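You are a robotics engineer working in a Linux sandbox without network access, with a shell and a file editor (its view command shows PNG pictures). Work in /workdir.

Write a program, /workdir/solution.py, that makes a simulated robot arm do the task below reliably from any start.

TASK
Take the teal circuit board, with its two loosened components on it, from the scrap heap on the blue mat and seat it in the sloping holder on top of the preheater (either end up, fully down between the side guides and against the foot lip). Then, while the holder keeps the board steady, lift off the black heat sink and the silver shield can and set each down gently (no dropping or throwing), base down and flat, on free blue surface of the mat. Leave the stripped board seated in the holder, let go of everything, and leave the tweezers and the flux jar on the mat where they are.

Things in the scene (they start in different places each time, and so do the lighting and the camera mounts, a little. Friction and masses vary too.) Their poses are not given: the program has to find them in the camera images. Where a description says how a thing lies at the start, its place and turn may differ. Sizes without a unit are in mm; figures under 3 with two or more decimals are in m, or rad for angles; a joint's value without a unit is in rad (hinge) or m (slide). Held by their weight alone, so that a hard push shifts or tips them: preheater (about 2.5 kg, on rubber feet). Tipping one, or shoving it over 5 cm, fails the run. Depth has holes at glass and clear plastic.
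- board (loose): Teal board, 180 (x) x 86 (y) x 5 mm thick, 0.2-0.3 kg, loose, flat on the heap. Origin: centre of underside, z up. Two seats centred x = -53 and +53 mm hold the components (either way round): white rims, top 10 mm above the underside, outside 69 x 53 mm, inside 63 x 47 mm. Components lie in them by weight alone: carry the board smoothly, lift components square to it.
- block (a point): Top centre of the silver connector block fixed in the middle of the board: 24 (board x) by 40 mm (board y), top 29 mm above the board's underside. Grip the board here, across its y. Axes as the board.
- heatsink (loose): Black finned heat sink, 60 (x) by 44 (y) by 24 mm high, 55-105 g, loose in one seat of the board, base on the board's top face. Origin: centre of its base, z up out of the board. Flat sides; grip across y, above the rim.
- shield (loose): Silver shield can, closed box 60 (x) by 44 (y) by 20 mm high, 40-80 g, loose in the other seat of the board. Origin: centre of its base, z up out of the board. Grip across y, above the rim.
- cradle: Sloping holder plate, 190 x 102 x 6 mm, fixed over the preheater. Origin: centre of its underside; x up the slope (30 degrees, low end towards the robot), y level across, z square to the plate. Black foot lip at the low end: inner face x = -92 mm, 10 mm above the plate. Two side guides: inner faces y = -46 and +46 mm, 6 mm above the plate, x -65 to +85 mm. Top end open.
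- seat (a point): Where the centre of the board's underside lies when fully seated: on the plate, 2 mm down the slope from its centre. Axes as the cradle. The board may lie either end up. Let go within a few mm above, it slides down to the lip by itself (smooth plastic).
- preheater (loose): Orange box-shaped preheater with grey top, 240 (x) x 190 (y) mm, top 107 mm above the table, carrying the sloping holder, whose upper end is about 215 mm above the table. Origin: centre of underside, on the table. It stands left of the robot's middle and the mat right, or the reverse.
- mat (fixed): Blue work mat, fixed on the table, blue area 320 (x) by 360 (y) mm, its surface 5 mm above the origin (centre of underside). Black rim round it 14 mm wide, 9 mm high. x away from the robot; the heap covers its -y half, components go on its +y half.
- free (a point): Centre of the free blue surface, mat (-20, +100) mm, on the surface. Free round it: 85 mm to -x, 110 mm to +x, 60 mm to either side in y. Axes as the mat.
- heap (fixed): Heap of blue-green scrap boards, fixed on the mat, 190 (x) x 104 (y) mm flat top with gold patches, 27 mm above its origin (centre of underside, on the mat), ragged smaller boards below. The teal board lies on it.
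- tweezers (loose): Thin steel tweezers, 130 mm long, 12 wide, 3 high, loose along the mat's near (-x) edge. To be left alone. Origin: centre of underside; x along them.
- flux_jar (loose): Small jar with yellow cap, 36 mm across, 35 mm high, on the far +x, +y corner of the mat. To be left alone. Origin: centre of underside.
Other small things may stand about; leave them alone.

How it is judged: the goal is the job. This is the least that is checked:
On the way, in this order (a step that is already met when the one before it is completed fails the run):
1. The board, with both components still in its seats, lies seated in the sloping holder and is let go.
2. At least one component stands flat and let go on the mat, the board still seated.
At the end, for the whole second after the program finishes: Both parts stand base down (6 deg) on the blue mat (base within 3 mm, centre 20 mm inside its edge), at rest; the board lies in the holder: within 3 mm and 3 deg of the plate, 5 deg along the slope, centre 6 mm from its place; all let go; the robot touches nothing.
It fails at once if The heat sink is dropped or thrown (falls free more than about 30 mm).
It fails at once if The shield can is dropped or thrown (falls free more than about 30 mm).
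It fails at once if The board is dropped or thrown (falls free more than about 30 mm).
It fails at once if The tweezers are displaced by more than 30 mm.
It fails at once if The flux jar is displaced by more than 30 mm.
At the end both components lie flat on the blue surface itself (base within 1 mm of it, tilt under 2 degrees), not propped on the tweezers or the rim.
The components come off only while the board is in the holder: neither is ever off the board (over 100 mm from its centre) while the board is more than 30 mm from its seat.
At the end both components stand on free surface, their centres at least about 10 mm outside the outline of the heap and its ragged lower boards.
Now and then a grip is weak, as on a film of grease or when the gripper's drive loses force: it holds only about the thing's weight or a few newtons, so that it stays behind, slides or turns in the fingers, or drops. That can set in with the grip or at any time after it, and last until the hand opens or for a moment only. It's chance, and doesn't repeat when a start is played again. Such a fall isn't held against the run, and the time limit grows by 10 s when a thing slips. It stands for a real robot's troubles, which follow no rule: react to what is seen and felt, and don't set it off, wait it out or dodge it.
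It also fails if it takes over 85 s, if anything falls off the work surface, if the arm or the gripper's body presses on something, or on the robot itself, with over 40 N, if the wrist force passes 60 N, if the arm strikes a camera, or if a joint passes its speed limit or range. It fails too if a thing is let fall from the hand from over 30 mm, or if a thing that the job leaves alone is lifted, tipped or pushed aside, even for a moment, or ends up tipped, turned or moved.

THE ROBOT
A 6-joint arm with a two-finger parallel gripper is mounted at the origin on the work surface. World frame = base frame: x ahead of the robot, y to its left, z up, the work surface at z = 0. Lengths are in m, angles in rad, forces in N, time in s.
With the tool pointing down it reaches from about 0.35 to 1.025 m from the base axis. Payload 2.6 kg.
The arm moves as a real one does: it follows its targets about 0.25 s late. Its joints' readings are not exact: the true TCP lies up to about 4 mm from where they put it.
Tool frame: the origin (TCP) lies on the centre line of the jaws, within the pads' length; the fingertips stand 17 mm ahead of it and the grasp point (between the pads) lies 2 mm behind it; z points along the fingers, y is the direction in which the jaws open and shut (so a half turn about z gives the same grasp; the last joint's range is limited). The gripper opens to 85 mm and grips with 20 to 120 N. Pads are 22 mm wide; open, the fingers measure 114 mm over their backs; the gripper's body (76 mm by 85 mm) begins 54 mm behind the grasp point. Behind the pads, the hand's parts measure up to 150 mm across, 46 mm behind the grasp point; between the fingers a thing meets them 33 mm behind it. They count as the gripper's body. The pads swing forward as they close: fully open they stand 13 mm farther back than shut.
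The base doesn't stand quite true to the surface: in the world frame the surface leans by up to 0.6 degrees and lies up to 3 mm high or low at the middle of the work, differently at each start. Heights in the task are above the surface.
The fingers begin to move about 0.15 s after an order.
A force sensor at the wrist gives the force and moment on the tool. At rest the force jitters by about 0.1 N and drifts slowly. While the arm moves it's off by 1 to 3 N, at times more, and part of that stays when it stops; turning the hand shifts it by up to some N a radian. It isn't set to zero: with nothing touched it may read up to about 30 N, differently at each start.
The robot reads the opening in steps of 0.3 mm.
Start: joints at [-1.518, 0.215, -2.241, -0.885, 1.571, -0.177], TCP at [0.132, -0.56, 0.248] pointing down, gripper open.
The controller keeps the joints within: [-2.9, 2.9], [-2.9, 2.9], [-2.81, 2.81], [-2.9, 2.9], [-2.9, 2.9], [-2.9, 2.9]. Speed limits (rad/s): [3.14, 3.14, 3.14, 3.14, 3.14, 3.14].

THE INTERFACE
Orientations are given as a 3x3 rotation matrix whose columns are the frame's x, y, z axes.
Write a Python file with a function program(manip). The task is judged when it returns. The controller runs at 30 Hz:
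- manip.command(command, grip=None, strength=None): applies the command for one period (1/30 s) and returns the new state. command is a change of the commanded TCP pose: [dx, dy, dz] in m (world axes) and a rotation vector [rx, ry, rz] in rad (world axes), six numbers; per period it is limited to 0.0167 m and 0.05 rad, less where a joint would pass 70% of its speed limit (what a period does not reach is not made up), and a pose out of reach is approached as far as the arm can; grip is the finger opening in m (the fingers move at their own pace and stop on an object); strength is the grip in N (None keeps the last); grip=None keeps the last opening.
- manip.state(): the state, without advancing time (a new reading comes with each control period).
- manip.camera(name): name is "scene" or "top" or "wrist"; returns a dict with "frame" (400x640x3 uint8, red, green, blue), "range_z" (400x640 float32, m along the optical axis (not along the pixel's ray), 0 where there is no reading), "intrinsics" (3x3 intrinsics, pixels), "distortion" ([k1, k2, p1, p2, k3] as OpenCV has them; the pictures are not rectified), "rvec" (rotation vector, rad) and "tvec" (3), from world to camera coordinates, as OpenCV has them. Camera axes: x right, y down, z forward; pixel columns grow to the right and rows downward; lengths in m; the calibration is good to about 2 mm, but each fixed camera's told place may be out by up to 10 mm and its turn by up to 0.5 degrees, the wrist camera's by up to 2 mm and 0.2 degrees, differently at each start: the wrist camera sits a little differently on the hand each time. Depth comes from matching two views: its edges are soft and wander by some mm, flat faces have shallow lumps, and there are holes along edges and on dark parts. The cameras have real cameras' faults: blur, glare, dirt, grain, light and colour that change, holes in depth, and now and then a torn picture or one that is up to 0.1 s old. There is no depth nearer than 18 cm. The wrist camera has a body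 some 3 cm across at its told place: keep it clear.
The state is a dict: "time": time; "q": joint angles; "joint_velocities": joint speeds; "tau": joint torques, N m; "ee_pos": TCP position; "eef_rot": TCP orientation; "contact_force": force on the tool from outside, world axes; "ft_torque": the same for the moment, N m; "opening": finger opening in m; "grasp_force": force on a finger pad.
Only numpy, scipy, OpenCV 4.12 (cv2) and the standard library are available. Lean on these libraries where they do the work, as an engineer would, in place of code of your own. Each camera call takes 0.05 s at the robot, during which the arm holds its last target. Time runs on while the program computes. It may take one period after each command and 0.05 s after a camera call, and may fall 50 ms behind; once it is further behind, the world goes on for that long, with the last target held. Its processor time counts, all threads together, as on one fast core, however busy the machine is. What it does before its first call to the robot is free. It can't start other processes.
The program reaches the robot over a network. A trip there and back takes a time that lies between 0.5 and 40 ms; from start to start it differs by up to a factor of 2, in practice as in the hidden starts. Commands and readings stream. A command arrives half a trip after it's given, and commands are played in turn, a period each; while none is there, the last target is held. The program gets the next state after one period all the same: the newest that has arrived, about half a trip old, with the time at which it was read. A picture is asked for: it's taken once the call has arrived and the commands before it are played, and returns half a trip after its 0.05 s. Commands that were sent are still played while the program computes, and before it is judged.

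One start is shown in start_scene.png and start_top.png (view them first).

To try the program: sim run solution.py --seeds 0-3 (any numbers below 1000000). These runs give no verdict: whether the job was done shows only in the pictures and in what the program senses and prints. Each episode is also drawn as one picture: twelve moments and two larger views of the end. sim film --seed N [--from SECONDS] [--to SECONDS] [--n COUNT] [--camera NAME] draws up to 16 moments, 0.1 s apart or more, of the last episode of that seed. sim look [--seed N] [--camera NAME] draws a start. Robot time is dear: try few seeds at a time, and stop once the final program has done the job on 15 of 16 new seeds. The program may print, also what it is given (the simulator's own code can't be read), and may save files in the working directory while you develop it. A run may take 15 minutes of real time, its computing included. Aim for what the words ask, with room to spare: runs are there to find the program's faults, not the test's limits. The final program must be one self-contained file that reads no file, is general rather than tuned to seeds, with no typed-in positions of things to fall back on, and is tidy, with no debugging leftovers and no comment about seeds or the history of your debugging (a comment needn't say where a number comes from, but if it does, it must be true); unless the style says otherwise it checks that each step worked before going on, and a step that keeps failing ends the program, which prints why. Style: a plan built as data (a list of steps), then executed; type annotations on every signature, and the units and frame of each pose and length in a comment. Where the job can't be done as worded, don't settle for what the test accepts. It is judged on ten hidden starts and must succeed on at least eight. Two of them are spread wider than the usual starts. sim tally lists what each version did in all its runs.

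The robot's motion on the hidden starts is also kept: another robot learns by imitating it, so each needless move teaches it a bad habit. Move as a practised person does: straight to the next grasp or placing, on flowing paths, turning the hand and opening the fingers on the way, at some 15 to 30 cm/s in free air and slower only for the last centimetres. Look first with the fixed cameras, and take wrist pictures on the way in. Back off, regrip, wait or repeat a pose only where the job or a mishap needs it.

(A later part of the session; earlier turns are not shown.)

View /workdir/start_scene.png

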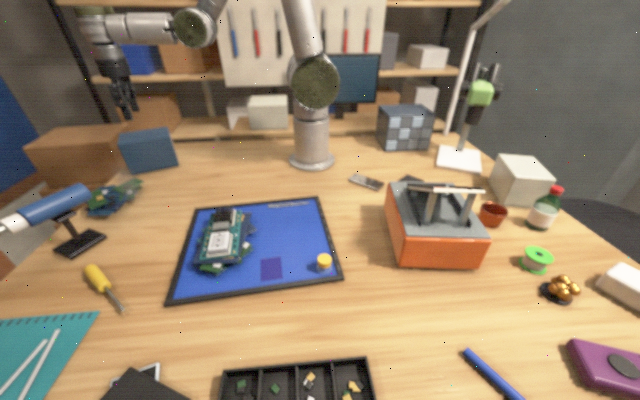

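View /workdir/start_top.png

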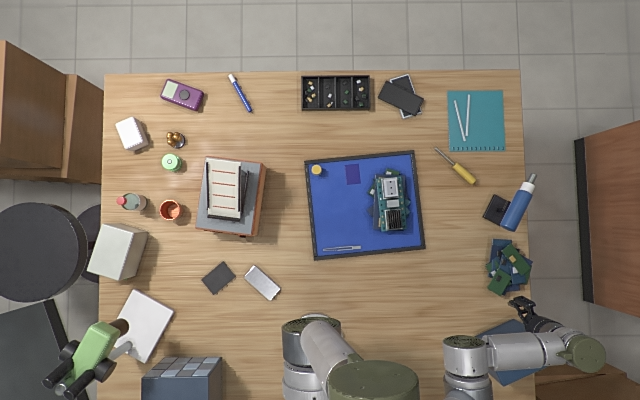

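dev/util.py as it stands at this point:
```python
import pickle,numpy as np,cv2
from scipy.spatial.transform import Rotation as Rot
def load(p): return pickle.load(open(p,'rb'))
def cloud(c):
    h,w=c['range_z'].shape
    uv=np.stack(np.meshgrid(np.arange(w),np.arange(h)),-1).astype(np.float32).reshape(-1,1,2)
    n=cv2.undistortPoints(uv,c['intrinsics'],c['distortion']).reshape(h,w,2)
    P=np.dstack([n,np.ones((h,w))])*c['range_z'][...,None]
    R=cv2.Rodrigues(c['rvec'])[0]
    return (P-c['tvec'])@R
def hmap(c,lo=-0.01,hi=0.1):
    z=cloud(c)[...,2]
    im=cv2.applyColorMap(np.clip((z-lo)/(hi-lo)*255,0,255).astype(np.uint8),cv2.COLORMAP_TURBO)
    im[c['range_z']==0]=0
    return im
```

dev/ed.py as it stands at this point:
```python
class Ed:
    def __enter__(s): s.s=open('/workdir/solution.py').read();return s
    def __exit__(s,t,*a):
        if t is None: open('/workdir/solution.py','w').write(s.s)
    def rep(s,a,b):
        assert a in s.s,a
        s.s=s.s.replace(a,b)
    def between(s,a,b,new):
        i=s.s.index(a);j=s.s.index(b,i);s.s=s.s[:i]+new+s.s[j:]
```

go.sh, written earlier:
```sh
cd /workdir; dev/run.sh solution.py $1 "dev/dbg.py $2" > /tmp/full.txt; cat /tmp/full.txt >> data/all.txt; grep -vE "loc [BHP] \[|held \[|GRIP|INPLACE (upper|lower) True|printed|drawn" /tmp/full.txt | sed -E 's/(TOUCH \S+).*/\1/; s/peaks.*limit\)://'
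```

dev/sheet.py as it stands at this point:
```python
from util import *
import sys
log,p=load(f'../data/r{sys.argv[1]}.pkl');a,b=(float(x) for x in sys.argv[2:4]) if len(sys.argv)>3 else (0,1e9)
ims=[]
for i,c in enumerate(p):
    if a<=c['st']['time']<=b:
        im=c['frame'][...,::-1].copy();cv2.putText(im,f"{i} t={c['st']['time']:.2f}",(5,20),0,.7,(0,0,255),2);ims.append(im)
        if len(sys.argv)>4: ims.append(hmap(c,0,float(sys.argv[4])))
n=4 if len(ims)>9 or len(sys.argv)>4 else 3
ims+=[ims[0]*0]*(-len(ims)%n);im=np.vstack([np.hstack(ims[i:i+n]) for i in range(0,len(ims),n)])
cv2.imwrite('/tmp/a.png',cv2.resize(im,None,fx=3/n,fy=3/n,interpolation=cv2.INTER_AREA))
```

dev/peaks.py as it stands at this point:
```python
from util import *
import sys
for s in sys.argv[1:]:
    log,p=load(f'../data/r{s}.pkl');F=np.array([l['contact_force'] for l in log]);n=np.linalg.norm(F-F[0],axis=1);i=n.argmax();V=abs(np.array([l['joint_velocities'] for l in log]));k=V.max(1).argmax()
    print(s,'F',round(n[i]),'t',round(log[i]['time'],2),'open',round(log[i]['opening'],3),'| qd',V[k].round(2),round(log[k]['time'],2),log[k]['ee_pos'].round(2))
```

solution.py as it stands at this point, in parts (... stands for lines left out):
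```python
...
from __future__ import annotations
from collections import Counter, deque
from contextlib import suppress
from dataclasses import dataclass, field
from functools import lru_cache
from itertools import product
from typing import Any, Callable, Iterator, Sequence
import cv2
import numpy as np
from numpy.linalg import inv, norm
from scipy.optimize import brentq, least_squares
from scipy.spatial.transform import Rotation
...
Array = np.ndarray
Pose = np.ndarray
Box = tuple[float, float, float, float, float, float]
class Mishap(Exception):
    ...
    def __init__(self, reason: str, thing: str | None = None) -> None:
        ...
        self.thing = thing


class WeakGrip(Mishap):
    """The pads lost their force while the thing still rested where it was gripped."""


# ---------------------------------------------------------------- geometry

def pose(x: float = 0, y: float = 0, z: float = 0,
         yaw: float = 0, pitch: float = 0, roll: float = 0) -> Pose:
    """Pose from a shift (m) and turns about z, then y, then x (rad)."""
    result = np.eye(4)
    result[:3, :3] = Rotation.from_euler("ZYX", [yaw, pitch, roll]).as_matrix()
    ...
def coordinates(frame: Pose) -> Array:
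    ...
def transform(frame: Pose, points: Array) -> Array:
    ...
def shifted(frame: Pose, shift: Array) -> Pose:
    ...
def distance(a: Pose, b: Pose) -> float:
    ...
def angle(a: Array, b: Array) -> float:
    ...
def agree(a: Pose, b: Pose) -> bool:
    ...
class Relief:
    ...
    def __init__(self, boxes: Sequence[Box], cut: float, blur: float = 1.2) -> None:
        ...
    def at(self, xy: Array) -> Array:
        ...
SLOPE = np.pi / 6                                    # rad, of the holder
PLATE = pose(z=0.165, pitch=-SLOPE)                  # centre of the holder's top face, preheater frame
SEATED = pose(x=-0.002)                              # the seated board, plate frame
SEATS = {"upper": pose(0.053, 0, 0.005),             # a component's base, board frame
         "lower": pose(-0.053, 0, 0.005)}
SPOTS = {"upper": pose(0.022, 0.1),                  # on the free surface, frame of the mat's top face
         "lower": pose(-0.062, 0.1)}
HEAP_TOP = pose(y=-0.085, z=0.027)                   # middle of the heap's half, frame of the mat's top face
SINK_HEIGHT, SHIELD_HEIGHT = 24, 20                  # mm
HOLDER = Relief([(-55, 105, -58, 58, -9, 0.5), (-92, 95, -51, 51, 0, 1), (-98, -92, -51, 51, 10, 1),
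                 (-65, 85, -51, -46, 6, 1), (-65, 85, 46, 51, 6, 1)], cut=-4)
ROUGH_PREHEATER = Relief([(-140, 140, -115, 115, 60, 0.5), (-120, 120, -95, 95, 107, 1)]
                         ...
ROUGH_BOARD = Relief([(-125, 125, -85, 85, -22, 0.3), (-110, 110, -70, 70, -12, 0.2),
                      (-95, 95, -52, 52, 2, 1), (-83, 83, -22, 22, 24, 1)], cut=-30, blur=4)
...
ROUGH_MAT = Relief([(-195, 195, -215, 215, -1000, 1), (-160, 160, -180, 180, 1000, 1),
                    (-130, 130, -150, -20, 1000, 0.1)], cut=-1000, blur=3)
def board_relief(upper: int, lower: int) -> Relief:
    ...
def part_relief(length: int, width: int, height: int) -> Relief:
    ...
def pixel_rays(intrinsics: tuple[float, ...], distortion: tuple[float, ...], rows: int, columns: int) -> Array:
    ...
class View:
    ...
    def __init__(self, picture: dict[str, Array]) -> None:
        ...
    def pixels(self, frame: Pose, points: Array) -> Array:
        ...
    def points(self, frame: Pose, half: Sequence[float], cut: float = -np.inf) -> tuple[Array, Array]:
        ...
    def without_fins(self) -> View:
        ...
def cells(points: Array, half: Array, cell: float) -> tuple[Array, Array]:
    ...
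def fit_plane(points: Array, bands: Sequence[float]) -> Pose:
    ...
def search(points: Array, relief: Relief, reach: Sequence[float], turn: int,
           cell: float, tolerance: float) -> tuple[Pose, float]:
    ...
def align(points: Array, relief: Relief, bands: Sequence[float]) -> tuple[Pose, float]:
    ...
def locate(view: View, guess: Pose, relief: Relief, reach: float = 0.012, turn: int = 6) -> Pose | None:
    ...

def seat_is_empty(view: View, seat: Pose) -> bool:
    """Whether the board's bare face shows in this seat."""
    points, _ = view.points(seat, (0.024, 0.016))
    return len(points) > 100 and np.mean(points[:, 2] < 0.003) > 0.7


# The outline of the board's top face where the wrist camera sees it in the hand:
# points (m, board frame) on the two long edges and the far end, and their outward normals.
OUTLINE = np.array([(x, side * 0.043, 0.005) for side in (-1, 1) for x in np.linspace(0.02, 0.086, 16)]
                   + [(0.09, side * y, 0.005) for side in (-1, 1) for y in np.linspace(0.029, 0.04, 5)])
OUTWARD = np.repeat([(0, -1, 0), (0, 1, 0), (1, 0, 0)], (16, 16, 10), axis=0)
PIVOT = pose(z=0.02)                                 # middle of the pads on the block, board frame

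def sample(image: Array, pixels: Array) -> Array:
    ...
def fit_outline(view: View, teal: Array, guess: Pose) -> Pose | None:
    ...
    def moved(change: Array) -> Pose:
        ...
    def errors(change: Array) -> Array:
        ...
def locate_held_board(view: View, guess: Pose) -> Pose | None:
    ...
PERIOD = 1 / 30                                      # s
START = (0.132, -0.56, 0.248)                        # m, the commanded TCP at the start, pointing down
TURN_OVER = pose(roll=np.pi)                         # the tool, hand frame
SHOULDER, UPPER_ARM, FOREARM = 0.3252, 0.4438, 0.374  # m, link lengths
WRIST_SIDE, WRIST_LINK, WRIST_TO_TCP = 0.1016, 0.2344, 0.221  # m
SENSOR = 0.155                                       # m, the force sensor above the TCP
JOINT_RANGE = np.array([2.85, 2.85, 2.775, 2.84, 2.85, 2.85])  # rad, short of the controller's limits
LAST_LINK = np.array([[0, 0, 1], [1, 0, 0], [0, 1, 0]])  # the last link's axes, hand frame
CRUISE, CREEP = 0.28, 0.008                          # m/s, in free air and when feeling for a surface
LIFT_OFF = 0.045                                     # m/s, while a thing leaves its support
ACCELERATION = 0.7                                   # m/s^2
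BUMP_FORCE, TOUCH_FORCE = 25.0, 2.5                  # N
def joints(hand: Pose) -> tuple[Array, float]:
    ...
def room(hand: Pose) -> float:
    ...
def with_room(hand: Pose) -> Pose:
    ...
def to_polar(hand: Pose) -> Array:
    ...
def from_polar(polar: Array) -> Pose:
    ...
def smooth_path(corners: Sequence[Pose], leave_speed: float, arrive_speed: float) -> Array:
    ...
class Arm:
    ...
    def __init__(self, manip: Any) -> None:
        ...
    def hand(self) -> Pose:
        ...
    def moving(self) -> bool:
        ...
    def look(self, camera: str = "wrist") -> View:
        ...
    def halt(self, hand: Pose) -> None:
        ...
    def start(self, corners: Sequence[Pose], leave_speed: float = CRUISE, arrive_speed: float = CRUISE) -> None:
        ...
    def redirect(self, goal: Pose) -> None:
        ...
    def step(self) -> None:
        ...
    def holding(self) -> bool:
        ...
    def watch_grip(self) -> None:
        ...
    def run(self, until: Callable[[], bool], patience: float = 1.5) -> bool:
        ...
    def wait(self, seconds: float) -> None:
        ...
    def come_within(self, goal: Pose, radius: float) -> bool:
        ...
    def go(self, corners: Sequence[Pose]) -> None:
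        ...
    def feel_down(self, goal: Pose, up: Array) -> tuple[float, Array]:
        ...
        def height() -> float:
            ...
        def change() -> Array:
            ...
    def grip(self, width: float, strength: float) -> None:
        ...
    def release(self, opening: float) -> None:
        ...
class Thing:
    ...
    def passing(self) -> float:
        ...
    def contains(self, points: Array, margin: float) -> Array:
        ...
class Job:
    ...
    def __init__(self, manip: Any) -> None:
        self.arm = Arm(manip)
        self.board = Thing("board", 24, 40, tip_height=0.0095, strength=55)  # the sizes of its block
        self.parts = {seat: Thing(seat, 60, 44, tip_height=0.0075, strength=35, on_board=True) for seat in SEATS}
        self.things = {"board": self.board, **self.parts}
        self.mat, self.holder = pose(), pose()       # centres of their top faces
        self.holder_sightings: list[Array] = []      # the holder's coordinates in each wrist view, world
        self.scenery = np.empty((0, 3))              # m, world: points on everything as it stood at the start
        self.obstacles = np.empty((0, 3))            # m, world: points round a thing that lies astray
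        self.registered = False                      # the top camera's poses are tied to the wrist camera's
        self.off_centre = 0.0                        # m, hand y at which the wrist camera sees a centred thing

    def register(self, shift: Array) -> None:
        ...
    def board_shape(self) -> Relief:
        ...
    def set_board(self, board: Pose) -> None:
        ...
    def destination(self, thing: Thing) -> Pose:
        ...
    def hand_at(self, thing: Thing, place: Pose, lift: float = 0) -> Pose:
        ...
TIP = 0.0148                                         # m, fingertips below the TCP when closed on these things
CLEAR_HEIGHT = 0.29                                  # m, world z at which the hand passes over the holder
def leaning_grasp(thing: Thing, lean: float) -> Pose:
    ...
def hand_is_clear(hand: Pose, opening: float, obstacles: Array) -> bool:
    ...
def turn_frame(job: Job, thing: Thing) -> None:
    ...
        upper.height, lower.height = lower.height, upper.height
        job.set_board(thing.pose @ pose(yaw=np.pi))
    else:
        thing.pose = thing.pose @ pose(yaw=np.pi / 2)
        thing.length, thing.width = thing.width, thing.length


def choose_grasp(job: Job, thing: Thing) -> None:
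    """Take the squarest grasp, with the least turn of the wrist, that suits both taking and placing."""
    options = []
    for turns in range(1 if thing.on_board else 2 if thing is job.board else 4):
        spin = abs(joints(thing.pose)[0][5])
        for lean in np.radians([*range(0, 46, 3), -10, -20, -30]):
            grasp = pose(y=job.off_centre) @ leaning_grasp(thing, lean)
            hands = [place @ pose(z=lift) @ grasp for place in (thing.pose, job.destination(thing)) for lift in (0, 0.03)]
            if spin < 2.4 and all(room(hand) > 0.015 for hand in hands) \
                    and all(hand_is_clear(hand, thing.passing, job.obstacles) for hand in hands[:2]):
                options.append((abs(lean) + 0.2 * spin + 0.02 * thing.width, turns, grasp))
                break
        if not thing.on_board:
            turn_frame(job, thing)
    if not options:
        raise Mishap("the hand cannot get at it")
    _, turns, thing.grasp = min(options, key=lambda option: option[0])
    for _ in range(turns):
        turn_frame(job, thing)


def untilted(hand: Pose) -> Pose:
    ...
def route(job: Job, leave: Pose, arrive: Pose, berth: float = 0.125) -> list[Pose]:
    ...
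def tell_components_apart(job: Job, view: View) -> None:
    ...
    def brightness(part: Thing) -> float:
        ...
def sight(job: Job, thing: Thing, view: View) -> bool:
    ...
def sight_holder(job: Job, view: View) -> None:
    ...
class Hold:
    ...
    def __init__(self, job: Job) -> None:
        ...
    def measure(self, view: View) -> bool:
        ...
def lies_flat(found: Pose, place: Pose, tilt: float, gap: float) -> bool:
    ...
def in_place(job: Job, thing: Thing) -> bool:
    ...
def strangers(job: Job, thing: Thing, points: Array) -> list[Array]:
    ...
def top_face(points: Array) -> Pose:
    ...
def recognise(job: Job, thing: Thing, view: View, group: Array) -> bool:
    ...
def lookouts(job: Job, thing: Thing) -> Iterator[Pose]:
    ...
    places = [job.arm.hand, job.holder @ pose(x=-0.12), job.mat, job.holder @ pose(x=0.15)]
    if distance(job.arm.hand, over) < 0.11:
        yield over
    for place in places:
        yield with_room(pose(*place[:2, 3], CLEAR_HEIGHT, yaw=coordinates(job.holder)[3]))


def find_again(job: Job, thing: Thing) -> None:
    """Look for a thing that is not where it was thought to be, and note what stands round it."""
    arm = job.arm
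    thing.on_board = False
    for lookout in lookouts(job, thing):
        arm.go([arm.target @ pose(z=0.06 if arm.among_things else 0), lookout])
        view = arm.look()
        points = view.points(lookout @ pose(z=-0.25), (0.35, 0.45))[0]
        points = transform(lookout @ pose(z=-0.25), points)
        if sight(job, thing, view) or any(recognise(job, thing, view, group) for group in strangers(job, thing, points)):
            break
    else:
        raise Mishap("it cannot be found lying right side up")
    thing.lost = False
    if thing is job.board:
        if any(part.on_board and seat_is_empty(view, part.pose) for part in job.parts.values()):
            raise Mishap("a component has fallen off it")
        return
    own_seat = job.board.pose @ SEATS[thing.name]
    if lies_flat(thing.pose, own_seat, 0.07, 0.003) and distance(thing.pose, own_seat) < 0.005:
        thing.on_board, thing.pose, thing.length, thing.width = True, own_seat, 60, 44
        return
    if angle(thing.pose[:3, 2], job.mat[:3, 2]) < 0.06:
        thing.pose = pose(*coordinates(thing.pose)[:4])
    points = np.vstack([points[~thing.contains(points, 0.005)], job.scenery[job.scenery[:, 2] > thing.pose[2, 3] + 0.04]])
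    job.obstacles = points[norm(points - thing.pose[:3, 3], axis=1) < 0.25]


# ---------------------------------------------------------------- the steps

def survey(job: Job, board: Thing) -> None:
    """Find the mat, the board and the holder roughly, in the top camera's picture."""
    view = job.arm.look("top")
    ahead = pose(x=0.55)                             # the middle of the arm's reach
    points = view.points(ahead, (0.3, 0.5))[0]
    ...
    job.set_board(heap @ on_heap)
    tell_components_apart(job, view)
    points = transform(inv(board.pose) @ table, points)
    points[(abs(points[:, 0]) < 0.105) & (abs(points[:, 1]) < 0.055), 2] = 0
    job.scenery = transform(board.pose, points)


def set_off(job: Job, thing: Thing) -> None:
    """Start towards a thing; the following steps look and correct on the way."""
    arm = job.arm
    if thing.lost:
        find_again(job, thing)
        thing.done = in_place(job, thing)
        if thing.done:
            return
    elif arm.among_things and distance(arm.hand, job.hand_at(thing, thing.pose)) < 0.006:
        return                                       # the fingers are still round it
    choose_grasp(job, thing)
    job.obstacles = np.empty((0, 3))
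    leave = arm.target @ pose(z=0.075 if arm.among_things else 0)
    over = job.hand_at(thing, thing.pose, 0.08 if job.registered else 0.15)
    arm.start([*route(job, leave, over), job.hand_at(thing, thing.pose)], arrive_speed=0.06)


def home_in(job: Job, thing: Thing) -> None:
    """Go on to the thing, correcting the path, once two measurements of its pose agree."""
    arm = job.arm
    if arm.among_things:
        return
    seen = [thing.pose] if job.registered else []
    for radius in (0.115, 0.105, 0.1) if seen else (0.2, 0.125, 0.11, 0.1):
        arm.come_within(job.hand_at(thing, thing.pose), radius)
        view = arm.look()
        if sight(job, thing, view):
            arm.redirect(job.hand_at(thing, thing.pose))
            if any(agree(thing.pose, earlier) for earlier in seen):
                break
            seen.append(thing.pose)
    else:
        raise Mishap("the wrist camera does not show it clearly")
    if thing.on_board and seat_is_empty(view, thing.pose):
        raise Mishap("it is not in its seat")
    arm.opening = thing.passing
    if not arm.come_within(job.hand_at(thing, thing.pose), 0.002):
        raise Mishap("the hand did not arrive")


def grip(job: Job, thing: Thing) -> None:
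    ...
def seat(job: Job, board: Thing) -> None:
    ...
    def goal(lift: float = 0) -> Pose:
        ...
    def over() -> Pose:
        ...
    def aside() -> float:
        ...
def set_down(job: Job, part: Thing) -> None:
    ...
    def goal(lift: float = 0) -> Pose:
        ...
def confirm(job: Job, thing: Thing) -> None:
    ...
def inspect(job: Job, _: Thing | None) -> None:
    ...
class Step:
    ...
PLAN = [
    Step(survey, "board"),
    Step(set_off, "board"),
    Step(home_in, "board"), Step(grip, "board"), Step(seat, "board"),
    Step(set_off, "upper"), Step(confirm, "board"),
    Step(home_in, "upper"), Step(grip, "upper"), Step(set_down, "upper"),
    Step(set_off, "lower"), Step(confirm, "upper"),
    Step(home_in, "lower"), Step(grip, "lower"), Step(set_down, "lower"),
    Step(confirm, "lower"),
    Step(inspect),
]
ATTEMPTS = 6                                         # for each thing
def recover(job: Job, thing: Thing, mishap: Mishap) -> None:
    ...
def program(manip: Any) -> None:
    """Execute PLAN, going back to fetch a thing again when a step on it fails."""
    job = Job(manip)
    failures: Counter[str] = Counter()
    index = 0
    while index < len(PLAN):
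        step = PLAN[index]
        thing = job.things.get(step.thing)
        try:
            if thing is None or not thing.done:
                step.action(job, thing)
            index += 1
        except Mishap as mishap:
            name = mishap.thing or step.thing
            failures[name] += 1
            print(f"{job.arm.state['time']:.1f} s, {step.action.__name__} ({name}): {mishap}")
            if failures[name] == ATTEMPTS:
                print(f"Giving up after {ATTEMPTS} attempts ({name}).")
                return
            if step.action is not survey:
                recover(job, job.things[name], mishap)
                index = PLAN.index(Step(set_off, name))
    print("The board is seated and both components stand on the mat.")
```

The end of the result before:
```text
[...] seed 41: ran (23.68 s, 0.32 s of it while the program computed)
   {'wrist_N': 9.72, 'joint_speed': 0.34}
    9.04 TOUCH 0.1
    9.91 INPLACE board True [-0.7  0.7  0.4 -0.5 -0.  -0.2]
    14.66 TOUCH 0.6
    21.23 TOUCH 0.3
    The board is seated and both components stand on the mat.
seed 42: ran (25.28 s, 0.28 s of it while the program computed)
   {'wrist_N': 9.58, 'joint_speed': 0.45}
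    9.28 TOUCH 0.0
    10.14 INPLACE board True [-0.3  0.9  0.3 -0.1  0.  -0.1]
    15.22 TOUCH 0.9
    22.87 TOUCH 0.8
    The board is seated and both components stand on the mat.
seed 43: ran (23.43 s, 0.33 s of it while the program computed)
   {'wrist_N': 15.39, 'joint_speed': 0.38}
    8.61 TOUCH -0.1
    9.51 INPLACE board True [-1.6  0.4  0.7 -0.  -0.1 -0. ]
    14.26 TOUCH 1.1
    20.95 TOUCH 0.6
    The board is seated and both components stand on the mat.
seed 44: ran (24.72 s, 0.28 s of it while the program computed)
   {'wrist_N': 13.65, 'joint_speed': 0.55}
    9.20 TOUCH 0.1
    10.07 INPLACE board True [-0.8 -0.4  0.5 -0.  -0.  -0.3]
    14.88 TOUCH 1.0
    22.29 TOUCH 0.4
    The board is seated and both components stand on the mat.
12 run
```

```bash
cd /workdir/dev; cat > ends.py <<'E'
import cv2,numpy as np,glob,sys,os
ims=[]
for s in sys.argv[1:]:
    f=max(glob.glob(f'../pics/film_*_{s}.png'),key=os.path.getmtime);im=cv2.imread(f)[675:]
    a=cv2.resize(im[:,:600],(400,300),interpolation=cv2.INTER_AREA);b=cv2.resize(im[110:300,750:1065],(497,300),interpolation=cv2.INTER_CUBIC)
    t=np.hstack([a,b]);cv2.putText(t,s,(5,40),0,1,(0,0,255),2);ims.append(t)
ims+=[ims[0]*0]*(len(ims)%2)
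cv2.imwrite('/tmp/a.png',np.vstack([np.hstack(ims[i:i+2]) for i in range(0,len(ims),2)]))
E
python3 ends.py $(seq 33 44); python3 - <<'E'
import sys;sys.path.insert(0,'..')
from util import *
from solution import *
import re
txt=open('/tmp/full.txt').read();ims=[]
for s in range(33,45):
    log,p=load(f'../data/r{s}.pkl');blk=txt.split(f'seed {s}: ')[1].split('\nseed')[0]
    m=[x for x in re.findall(r'(\S+) loc B \[(.*?)\]',blk) if float(x[0])>13][0]
    T=pose(*np.array(m[1].split(),float)/[1e3,1e3,1e3,57.3,57.3,57.3]);c=min(p,key=lambda c:abs(c['st']['time']-.08-float(m[0])));v=View(c)
    g=np.dstack([*np.meshgrid(np.arange(.07,.11,.00015),np.arange(-.06,.06,.00015)),np.full((800,267),.002)])[:, :, :]
    im=cv2.remap(v.rgb[...,::-1],v.pixels(T,g).astype(np.float32),None,cv2.INTER_CUBIC)
    q,_=v.points(T,(.12,.04),-.004);q=q[(q[:,0]>.08)]
    top=q[q[:,2]>.0025][:,0];pl=q[q[:,2]>-.004][:,0]
    print(s,'plate beyond board end (7.0 if on the lip):',round(1e3*(np.percentile(pl,99)-np.percentile(top,98.5)),1) if len(top) else None)
    ims.append(im[:,::2])
cv2.imwrite('/tmp/b.png',np.hstack(ims))
E
```

View /tmp/a.png

```text
33 plate beyond board end (7.0 if on the lip): 5.9
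34 plate beyond board end (7.0 if on the lip): None
35 plate beyond board end (7.0 if on the lip): None
36 plate beyond board end (7.0 if on the lip): 0.0
37 plate beyond board end (7.0 if on the lip): None
38 plate beyond board end (7.0 if on the lip): 5.7
39 plate beyond board end (7.0 if on the lip): None
40 plate beyond board end (7.0 if on the lip): 0.0
41 plate beyond board end (7.0 if on the lip): 6.3
42 plate beyond board end (7.0 if on the lip): 6.0
43 plate beyond board end (7.0 if on the lip): None
44 plate beyond board end (7.0 if on the lip): 0.0
```

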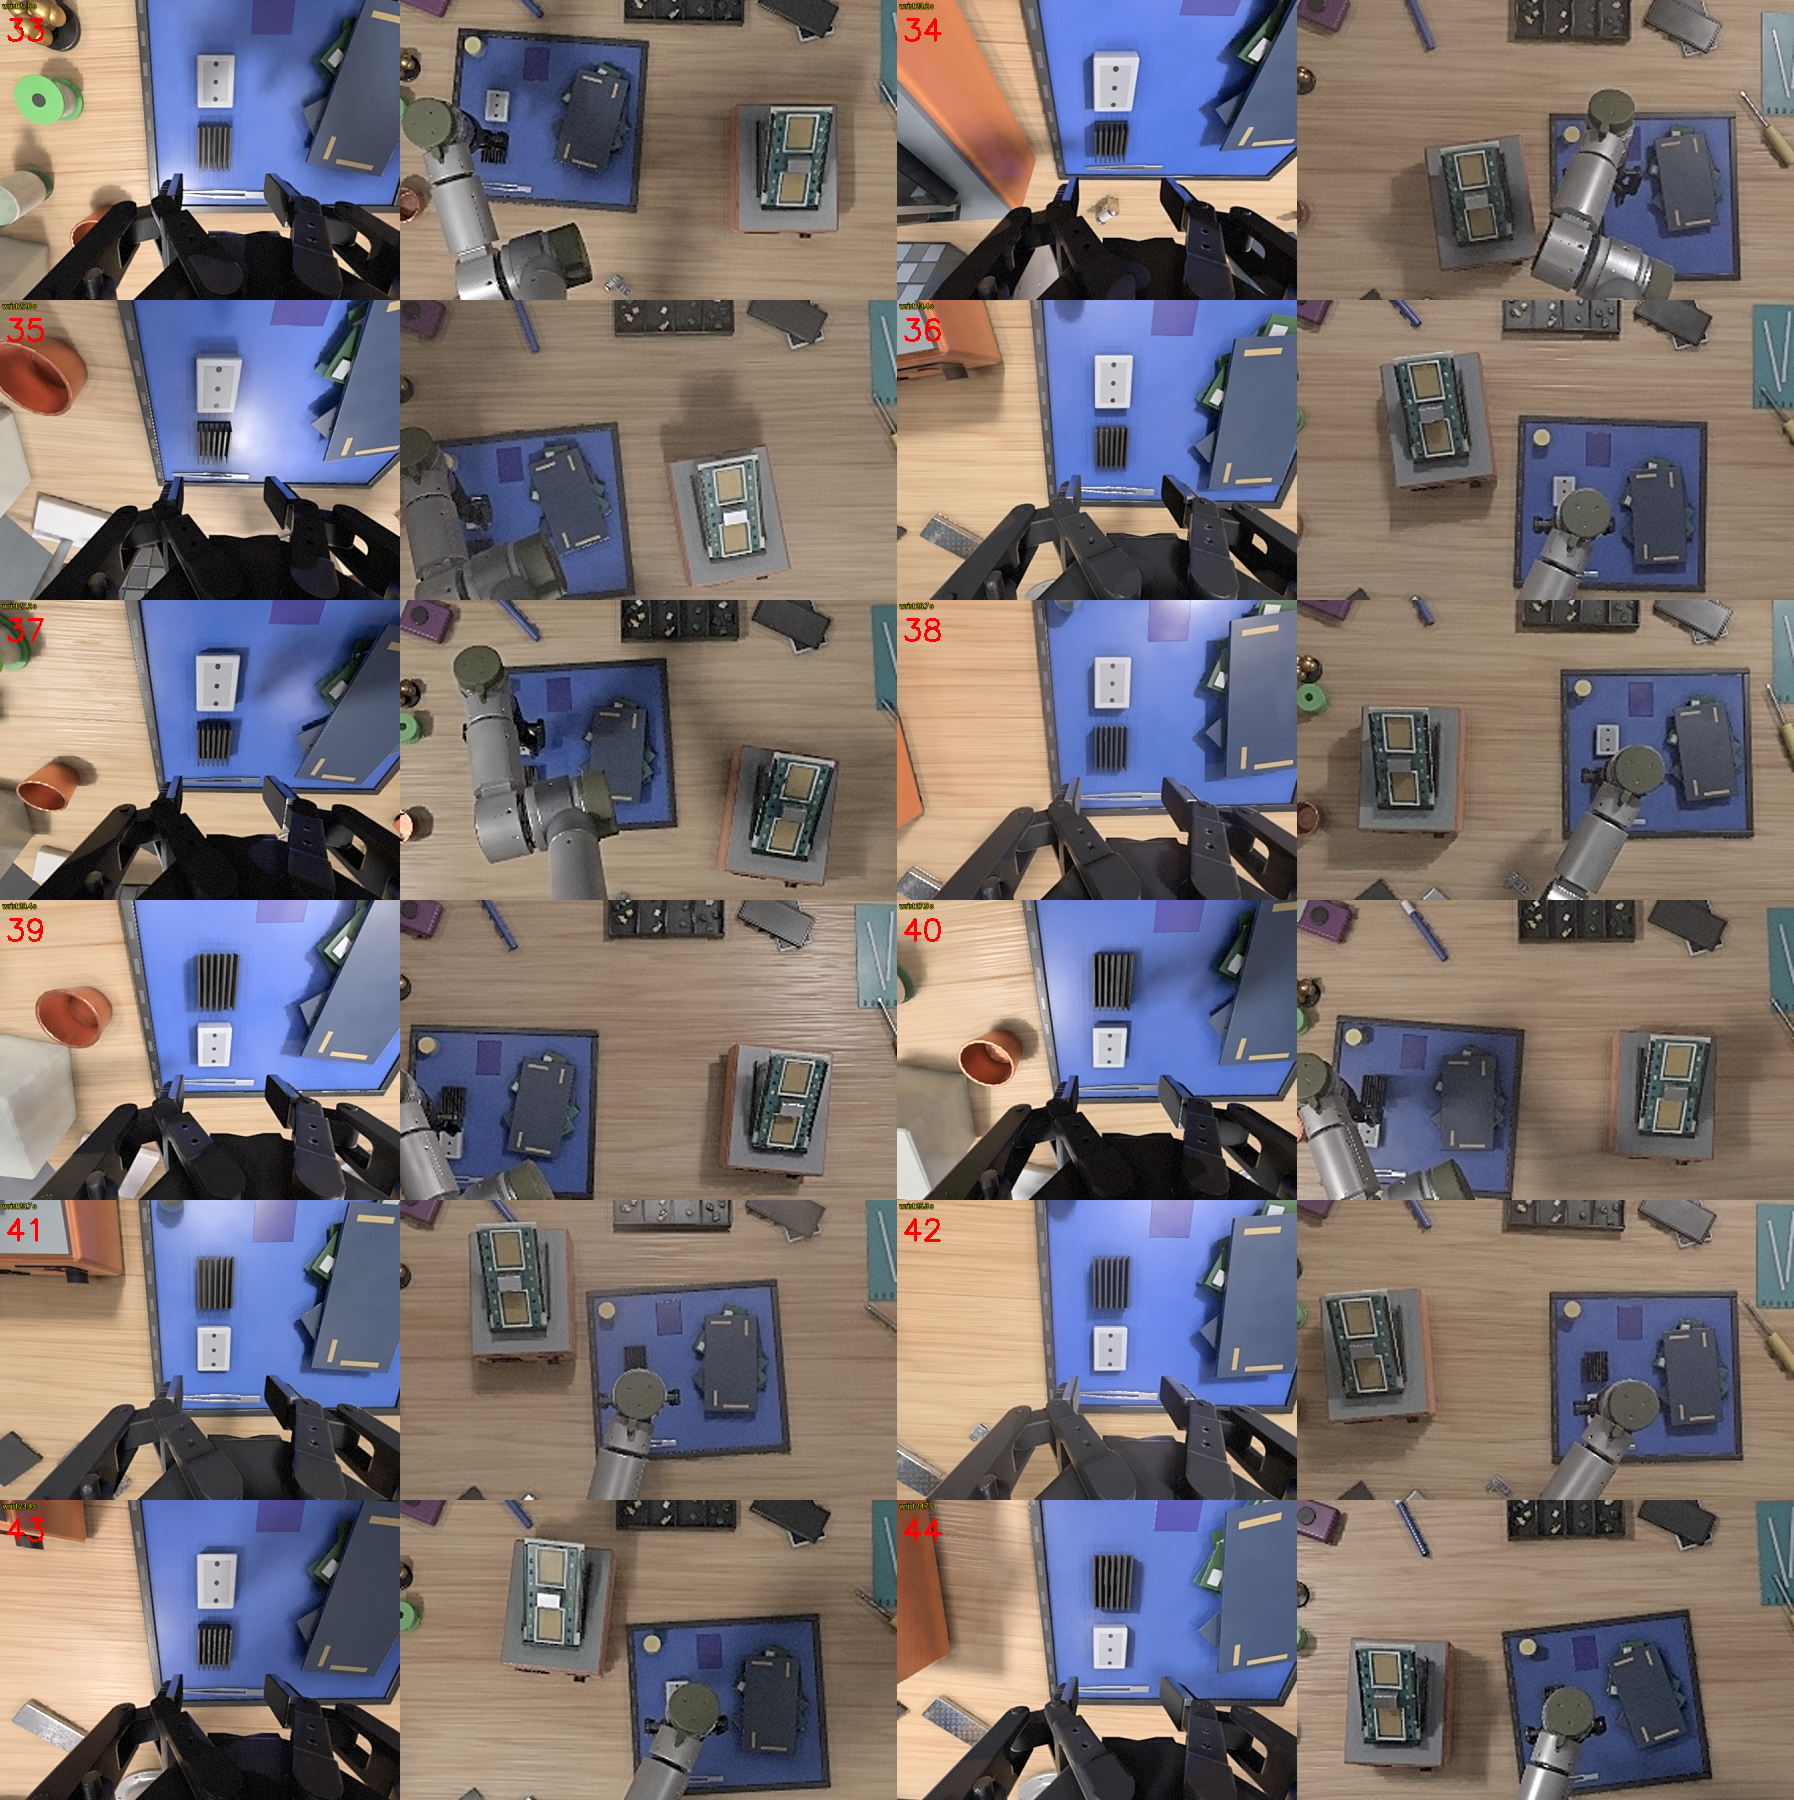

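```bash
cd /workdir/dev; python3 - <<'E'
from ed import Ed
with Ed() as e:
    e.rep('''# The outline of the board's top''','''def shows_its_top(view: View, part: Pose, height: int) -> bool:
    """Whether a component `height` mm high shows its top from close by: the fins, or the shield's middle hole."""
    face = part @ pose(z=height / 1000)
    if height == SINK_HEIGHT:
        points, _ = view.points(face, (0.018, 0.018))
        return len(points) < 50 or np.mean(points[:, 2] < -0.004) > 0.12
    x, y = np.meshgrid(*[np.linspace(-0.01, 0.01, 41)] * 2)
    patch = cv2.GaussianBlur(sample(view.rgb, view.pixels(face, np.dstack([x, y, 0 * x]))).mean(2), (0, 0), 1.5)
    spots = cv2.morphologyEx(patch, cv2.MORPH_BLACKHAT, cv2.getStructuringElement(cv2.MORPH_ELLIPSE, (19, 19)))
    return spots[12:29, 12:29].max() > 0.08 * np.median(patch)


# The outline of the board's top''')
    e.rep('''# ---------------------------------------------------------------- geometry''','''class Hopeless(Mishap):
    """Trying again cannot put this right."""


# ---------------------------------------------------------------- geometry''')
    e.rep('raise Mishap("a component has fallen off it")','raise Hopeless("a component has fallen out of its seat")')
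    e.rep('raise Mishap("it cannot be found lying right side up")','raise Hopeless("it cannot be found lying on its base")')
    e.rep('raise Mishap("the hand cannot get at it")','raise Hopeless("the hand cannot get at it")')
    e.between("def set_off","def home_in",'''def set_off(job: Job, thing: Thing) -> None:
    """Start towards a thing; the following steps look and correct on the way."""
    arm = job.arm
    if not thing.lost and arm.among_things and distance(arm.hand, job.hand_at(thing, thing.pose)) < 0.006:
        return                                       # the fingers are still round it
    astray = thing.lost
    choose_grasp(job, thing, find_again(job, thing) if astray else np.empty((0, 3)))
    over = job.hand_at(thing, thing.pose, 0.08 if job.registered else 0.15)
    corners = route(job, arm.target @ pose(z=0.075 if arm.among_things else 0), over)
    if astray and thing is not job.board and not thing.on_board:
        arm.go(corners)                              # it may have tumbled, which shows only from close by
        view, corners = arm.look(), []
        if sight(job, thing, view) and not shows_its_top(view, thing.pose, thing.height):
            raise Hopeless("it lies upside down")
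    thing.done = astray and in_place(job, thing)
    if not thing.done:
        arm.start([*corners, job.hand_at(thing, thing.pose)], arrive_speed=0.06)


''')
    e.rep("def choose_grasp(job: Job, thing: Thing) -> None:\n    \"\"\"Take the squarest grasp, with the least turn of the wrist, that suits both taking and placing.\"\"\"",
      "def choose_grasp(job: Job, thing: Thing, obstacles: Array) -> None:\n    \"\"\"Take the squarest grasp that suits taking and placing and avoids the obstacle points (m, world).\"\"\"")
    e.rep("thing.passing, job.obstacles)","thing.passing, obstacles)")
    e.rep("        self.obstacles = np.empty((0, 3))            # m, world: points round a thing that lies astray\n","")
    e.between("def find_again","# ---------------------------------------------------------------- the steps",'''def find_again(job: Job, thing: Thing) -> Array:
    """Look for a thing that is not where it was thought to be; gives the points (m, world) that stand round it."""
    arm = job.arm
    thing.on_board = False
    for lookout in lookouts(job, thing):
        arm.go(route(job, arm.target @ pose(z=0.06 if arm.among_things else 0), lookout))
        view, below = arm.look(), pose(*lookout[:2, 3])
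        points = transform(below, view.points(below, (0.35, 0.45))[0])
        if sight(job, thing, view) or any(recognise(job, thing, view, group) for group in strangers(job, thing, points)):
            break
    else:
        raise Hopeless("it cannot be found lying on its base")
    thing.lost = False
    if thing is job.board:
        if any(part.on_board and seat_is_empty(view, part.pose) for part in job.parts.values()):
            raise Hopeless("a component has fallen out of its seat")
        own = abs(transform(inv(thing.pose), points))[:, :2] < (0.1, 0.055)
        points = points[~own.all(1)]
    else:
        own_seat = job.board.pose @ SEATS[thing.name]
        if lies_flat(thing.pose, own_seat, 0.07, 0.003) and distance(thing.pose, own_seat) < 0.005:
            thing.on_board, thing.pose = True, own_seat
            return np.empty((0, 3))
        if angle(thing.pose[:3, 2], job.mat[:3, 2]) < 0.06:
            thing.pose = pose(*coordinates(thing.pose)[:4])
        points = points[~thing.contains(points, 0.005)]
    tall = job.scenery[job.scenery[:, 2] > thing.pose[2, 3] + 0.04]
    points = np.vstack([points, tall])
    return points[norm(points - thing.pose[:3, 3], axis=1) < 0.25]


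''')
    e.rep('''            if failures[name] == ATTEMPTS:
                print(f"Giving up after {ATTEMPTS} attempts ({name}).")''','''            if isinstance(mishap, Hopeless) or failures[name] == ATTEMPTS:
                print("Stopping: the job is not done.")''')
E
python3 - <<'E'
import sys;sys.path.insert(0,'..')
from util import *
from solution import *
import re
txt=open('../data/all.txt').read()
for s in [15,18,20]+list(range(28,45)):
    log,p=load(f'../data/r{s}.pkl');blk=txt.split(f'seed {s}: ')[1].split('\nseed')[0];o=[]
    for m in re.findall(r'(\S+) loc P \[(.*?)\]',blk):
        T=pose(*np.array(m[1].split(),float)/[1e3,1e3,1e3,57.3,57.3,57.3]);c=min(p,key=lambda c:abs(c['st']['time']-.08-float(m[0])));v=View(c)
        col=v.points(T@pose(z=.02),(.015,.015))[1].mean();h=24 if col<110 else 20
        o.append((h,int(col),bool(shows_its_top(v,T,h))))
    print(s,o)
E
cat > inject.py <<'E'

import os
_sd=set_down
def _misplace(job,thing,place):
    """Gently leave the held thing somewhere wrong, rise, and pretend that it fell."""
    arm=job.arm;g=lambda l=0:job.hand_at(thing,place,l)
    arm.start([*route(job,job.hand_at(thing,thing.pose,.055),g(.12)),g(.006)],.045,.04)
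    arm.run(lambda:distance(arm.hand,arm.gripped_at)>.005);thing.on_board=False
    arm.feel_down(g(),np.array([0,0,1.]));arm.release(thing.passing)
    arm.go([g(.06),with_room(pose(*place[:2,3]+(.03,.03),.25,0,-.2))]);print('MISPLACED',_f(place))
    raise Mishap('injected drop')
_n=Counter()
def _set_down(job,part):
    _n[part.name]+=1;side=np.sign((inv(job.holder)@job.mat)[1,3])
    if _n[part.name]==1:
        pre=job.holder@inv(PLATE)
        P={('A','upper'):job.mat@pose(.0,-.085,.027,.9),('A','lower'):job.mat@pose(-.07,.05,0,-.7),
           ('B','upper'):pre@pose(0,-side*.165,0,.2),('B','lower'):job.mat@pose(.0,.186,.004,.1)}.get((MODE,part.name))
        if P is not None: _misplace(job,part,P)
    _sd(job,part)
_seat=seat
def _seat2(job,b):
    _n['b']+=1
    if _n['b']==1:
        if MODE=='A': _misplace(job,b,job.mat@pose(-.01,.08,0,.45))
        if MODE=='B': b.grasp=PIVOT@pose(pitch=.25)@inv(PIVOT)@pose(z=-.004)@b.grasp
        if MODE in'CD':
            global sight_holder
            real=sight_holder
            def biased(job,v):
                _n['h']+=1
                if MODE=='D' and _n['h']<4: return
                k=len(job.holder_sightings);real(job,v)
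                if len(job.holder_sightings)>k: job.holder=job.holder@(pose(y=.0055) if MODE=='C' else pose(x=-.008))
            sight_holder=biased
    _seat(job,b)
    if MODE in'CD' and _n['b']==1: job.holder=pose(*np.median(job.holder_sightings[-3:],axis=0));job.set_board(job.destination(b))
PLAN[:]=[Step(_set_down if s.action is _sd else _seat2 if s.action is _seat else s.action,s.thing) for s in PLAN]
E
for m in A:36 B:41 C:33 D:38; do echo "MODE='${m%:*}'" > /tmp/mode.py; sh go.sh ${m#*:} "/tmp/mode.py dev/inject.py"; cp /tmp/full.txt /tmp/full${m%:*}.txt; done
```

```text
15 [(20, 114, True), (20, 198, True)]
18 [(24, 78, True), (20, 177, True), (20, 175, True)]
20 [(20, 149, True), (24, 75, False)]
28 [(20, 161, True), (24, 105, False)]
29 [(24, 67, True), (24, 99, True), (20, 218, True)]
30 [(20, 211, True), (24, 85, True)]
31 [(24, 77, True), (20, 146, True)]
32 [(20, 162, True), (20, 172, True), (24, 89, False), (24, 88, False), (24, 82, False)]
33 [(20, 214, True), (24, 106, True)]
34 [(20, 215, True), (24, 76, False)]
35 [(20, 214, True), (20, 139, True)]
36 [(20, 223, True), (24, 93, True)]
37 [(20, 228, True), (20, 115, True)]
38 [(20, 214, True), (24, 91, True)]
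39 [(24, 79, True), (20, 213, True)]
40 [(24, 86, True), (20, 211, True)]
41 [(24, 82, True), (20, 187, True)]
42 [(24, 90, True), (20, 217, True)]
43 [(20, 202, True), (24, 83, False)]
44 [(24, 87, True), (20, 195, True)]
seed 36: ran (48.4 s, 0.63 s of it while the program computed)
   {'wrist_N': 11.19, 'joint_speed': 0.42}
    7.03 TOUCH 1.2
    MISPLACED [ 439.3 -107.3    5.5   25.8    0.7    0.1]
    8.9 s, _seat2 (board): injected drop
    9.82 loc B None d None
    9.82 INPLACE board False [-267.  -241.9  -29.2   19.1   28.4    9.4]
    16.62 TOUCH -0.1
    17.52 INPLACE board True [-1.5  0.7  0.2 -0.7  0.1 -0.2]
    23.25 TOUCH 0.5
    MISPLACED [ 449.6 -272.2   33.1   51.6    0.6    0.4]
    25.3 s, _set_down (upper): injected drop
    26.32 loc P None d None
    29.23 INPLACE upper False [ -23.5 -184.1   27.1 -128.3    0.1   -0.5]
    34.85 TOUCH 0.3
    42.08 TOUCH 0.2
    MISPLACED [ 379.3 -137.3    7.3  -40.1    0.4   -0.7]
    44.1 s, _set_down (lower): injected drop
    44.98 loc P None d None
    46.9 s, set_off (lower): it lies upside down
    Stopping: the job is not done.
1 run
seed 41: ran (47.82 s, 0.8 s of it while the program computed)
   {'wrist_N': 8.04, 'joint_speed': 0.57}
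    4.7 s, _seat2 (board): the grip gives way
    10.03 TOUCH 0.7
    10.90 INPLACE board True [-1.2  0.5  0.9 -0.5 -0.  -0.1]
    15.77 TOUCH 1.0
    MISPLACED [647.2 375.9  -1.4  13.8   0.5  -0.7]
    17.7 s, _set_down (upper): injected drop
    18.67 loc P None d None
    21.33 INPLACE upper False [142.5 376.2  -8.8 102.2   0.1   0.2]
    27.82 TOUCH -0.5
    34.52 TOUCH 0.1
    MISPLACED [497.   80.2  11.8   8.7  -0.   -0.3]
    36.4 s, _set_down (lower): injected drop
    37.49 loc P None d None
    37.49 loc P None d None
    37.49 loc P None d None
    37.49 loc P None d None
    37.49 loc P None d None
    37.49 loc P None d None
    37.49 loc P None d None
    39.47 loc P None d None
    39.47 loc P None d None
    41.28 INPLACE lower False [60.6 86.4  4.3  5.8  0.4 -0.7]
    45.33 TOUCH 1.2
    The board is seated and both components stand on the mat.
1 run
seed 33: ran (29.39 s, 0.19 s of it while the program computed)
   {'wrist_N': 11.3, 'joint_speed': 0.46}
    9.41 TOUCH 5.8
    11.45 TOUCH -0.1
    12.32 INPLACE board True [-0.1  3.1  0.3 -0.3 -0.1  0. ]
    17.94 TOUCH 0.8
    26.96 TOUCH 0.4
    The board is seated and both components stand on the mat.
1 run
seed 38: ran (31.45 s, 0.14 s of it while the program computed)
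   {'wrist_N': 8.71, 'joint_speed': 0.58}
    10.62 TOUCH 9.2
    11.90 TOUCH 9.9
    13.15 TOUCH 10.1
    15.17 TOUCH 0.6
    16.03 INPLACE board True [-1.9  0.7  0.1  0.1 -0.  -0.3]
    21.13 TOUCH 0.5
    29.02 TOUCH 0.4
    The board is seated and both components stand on the mat.
1 run
```

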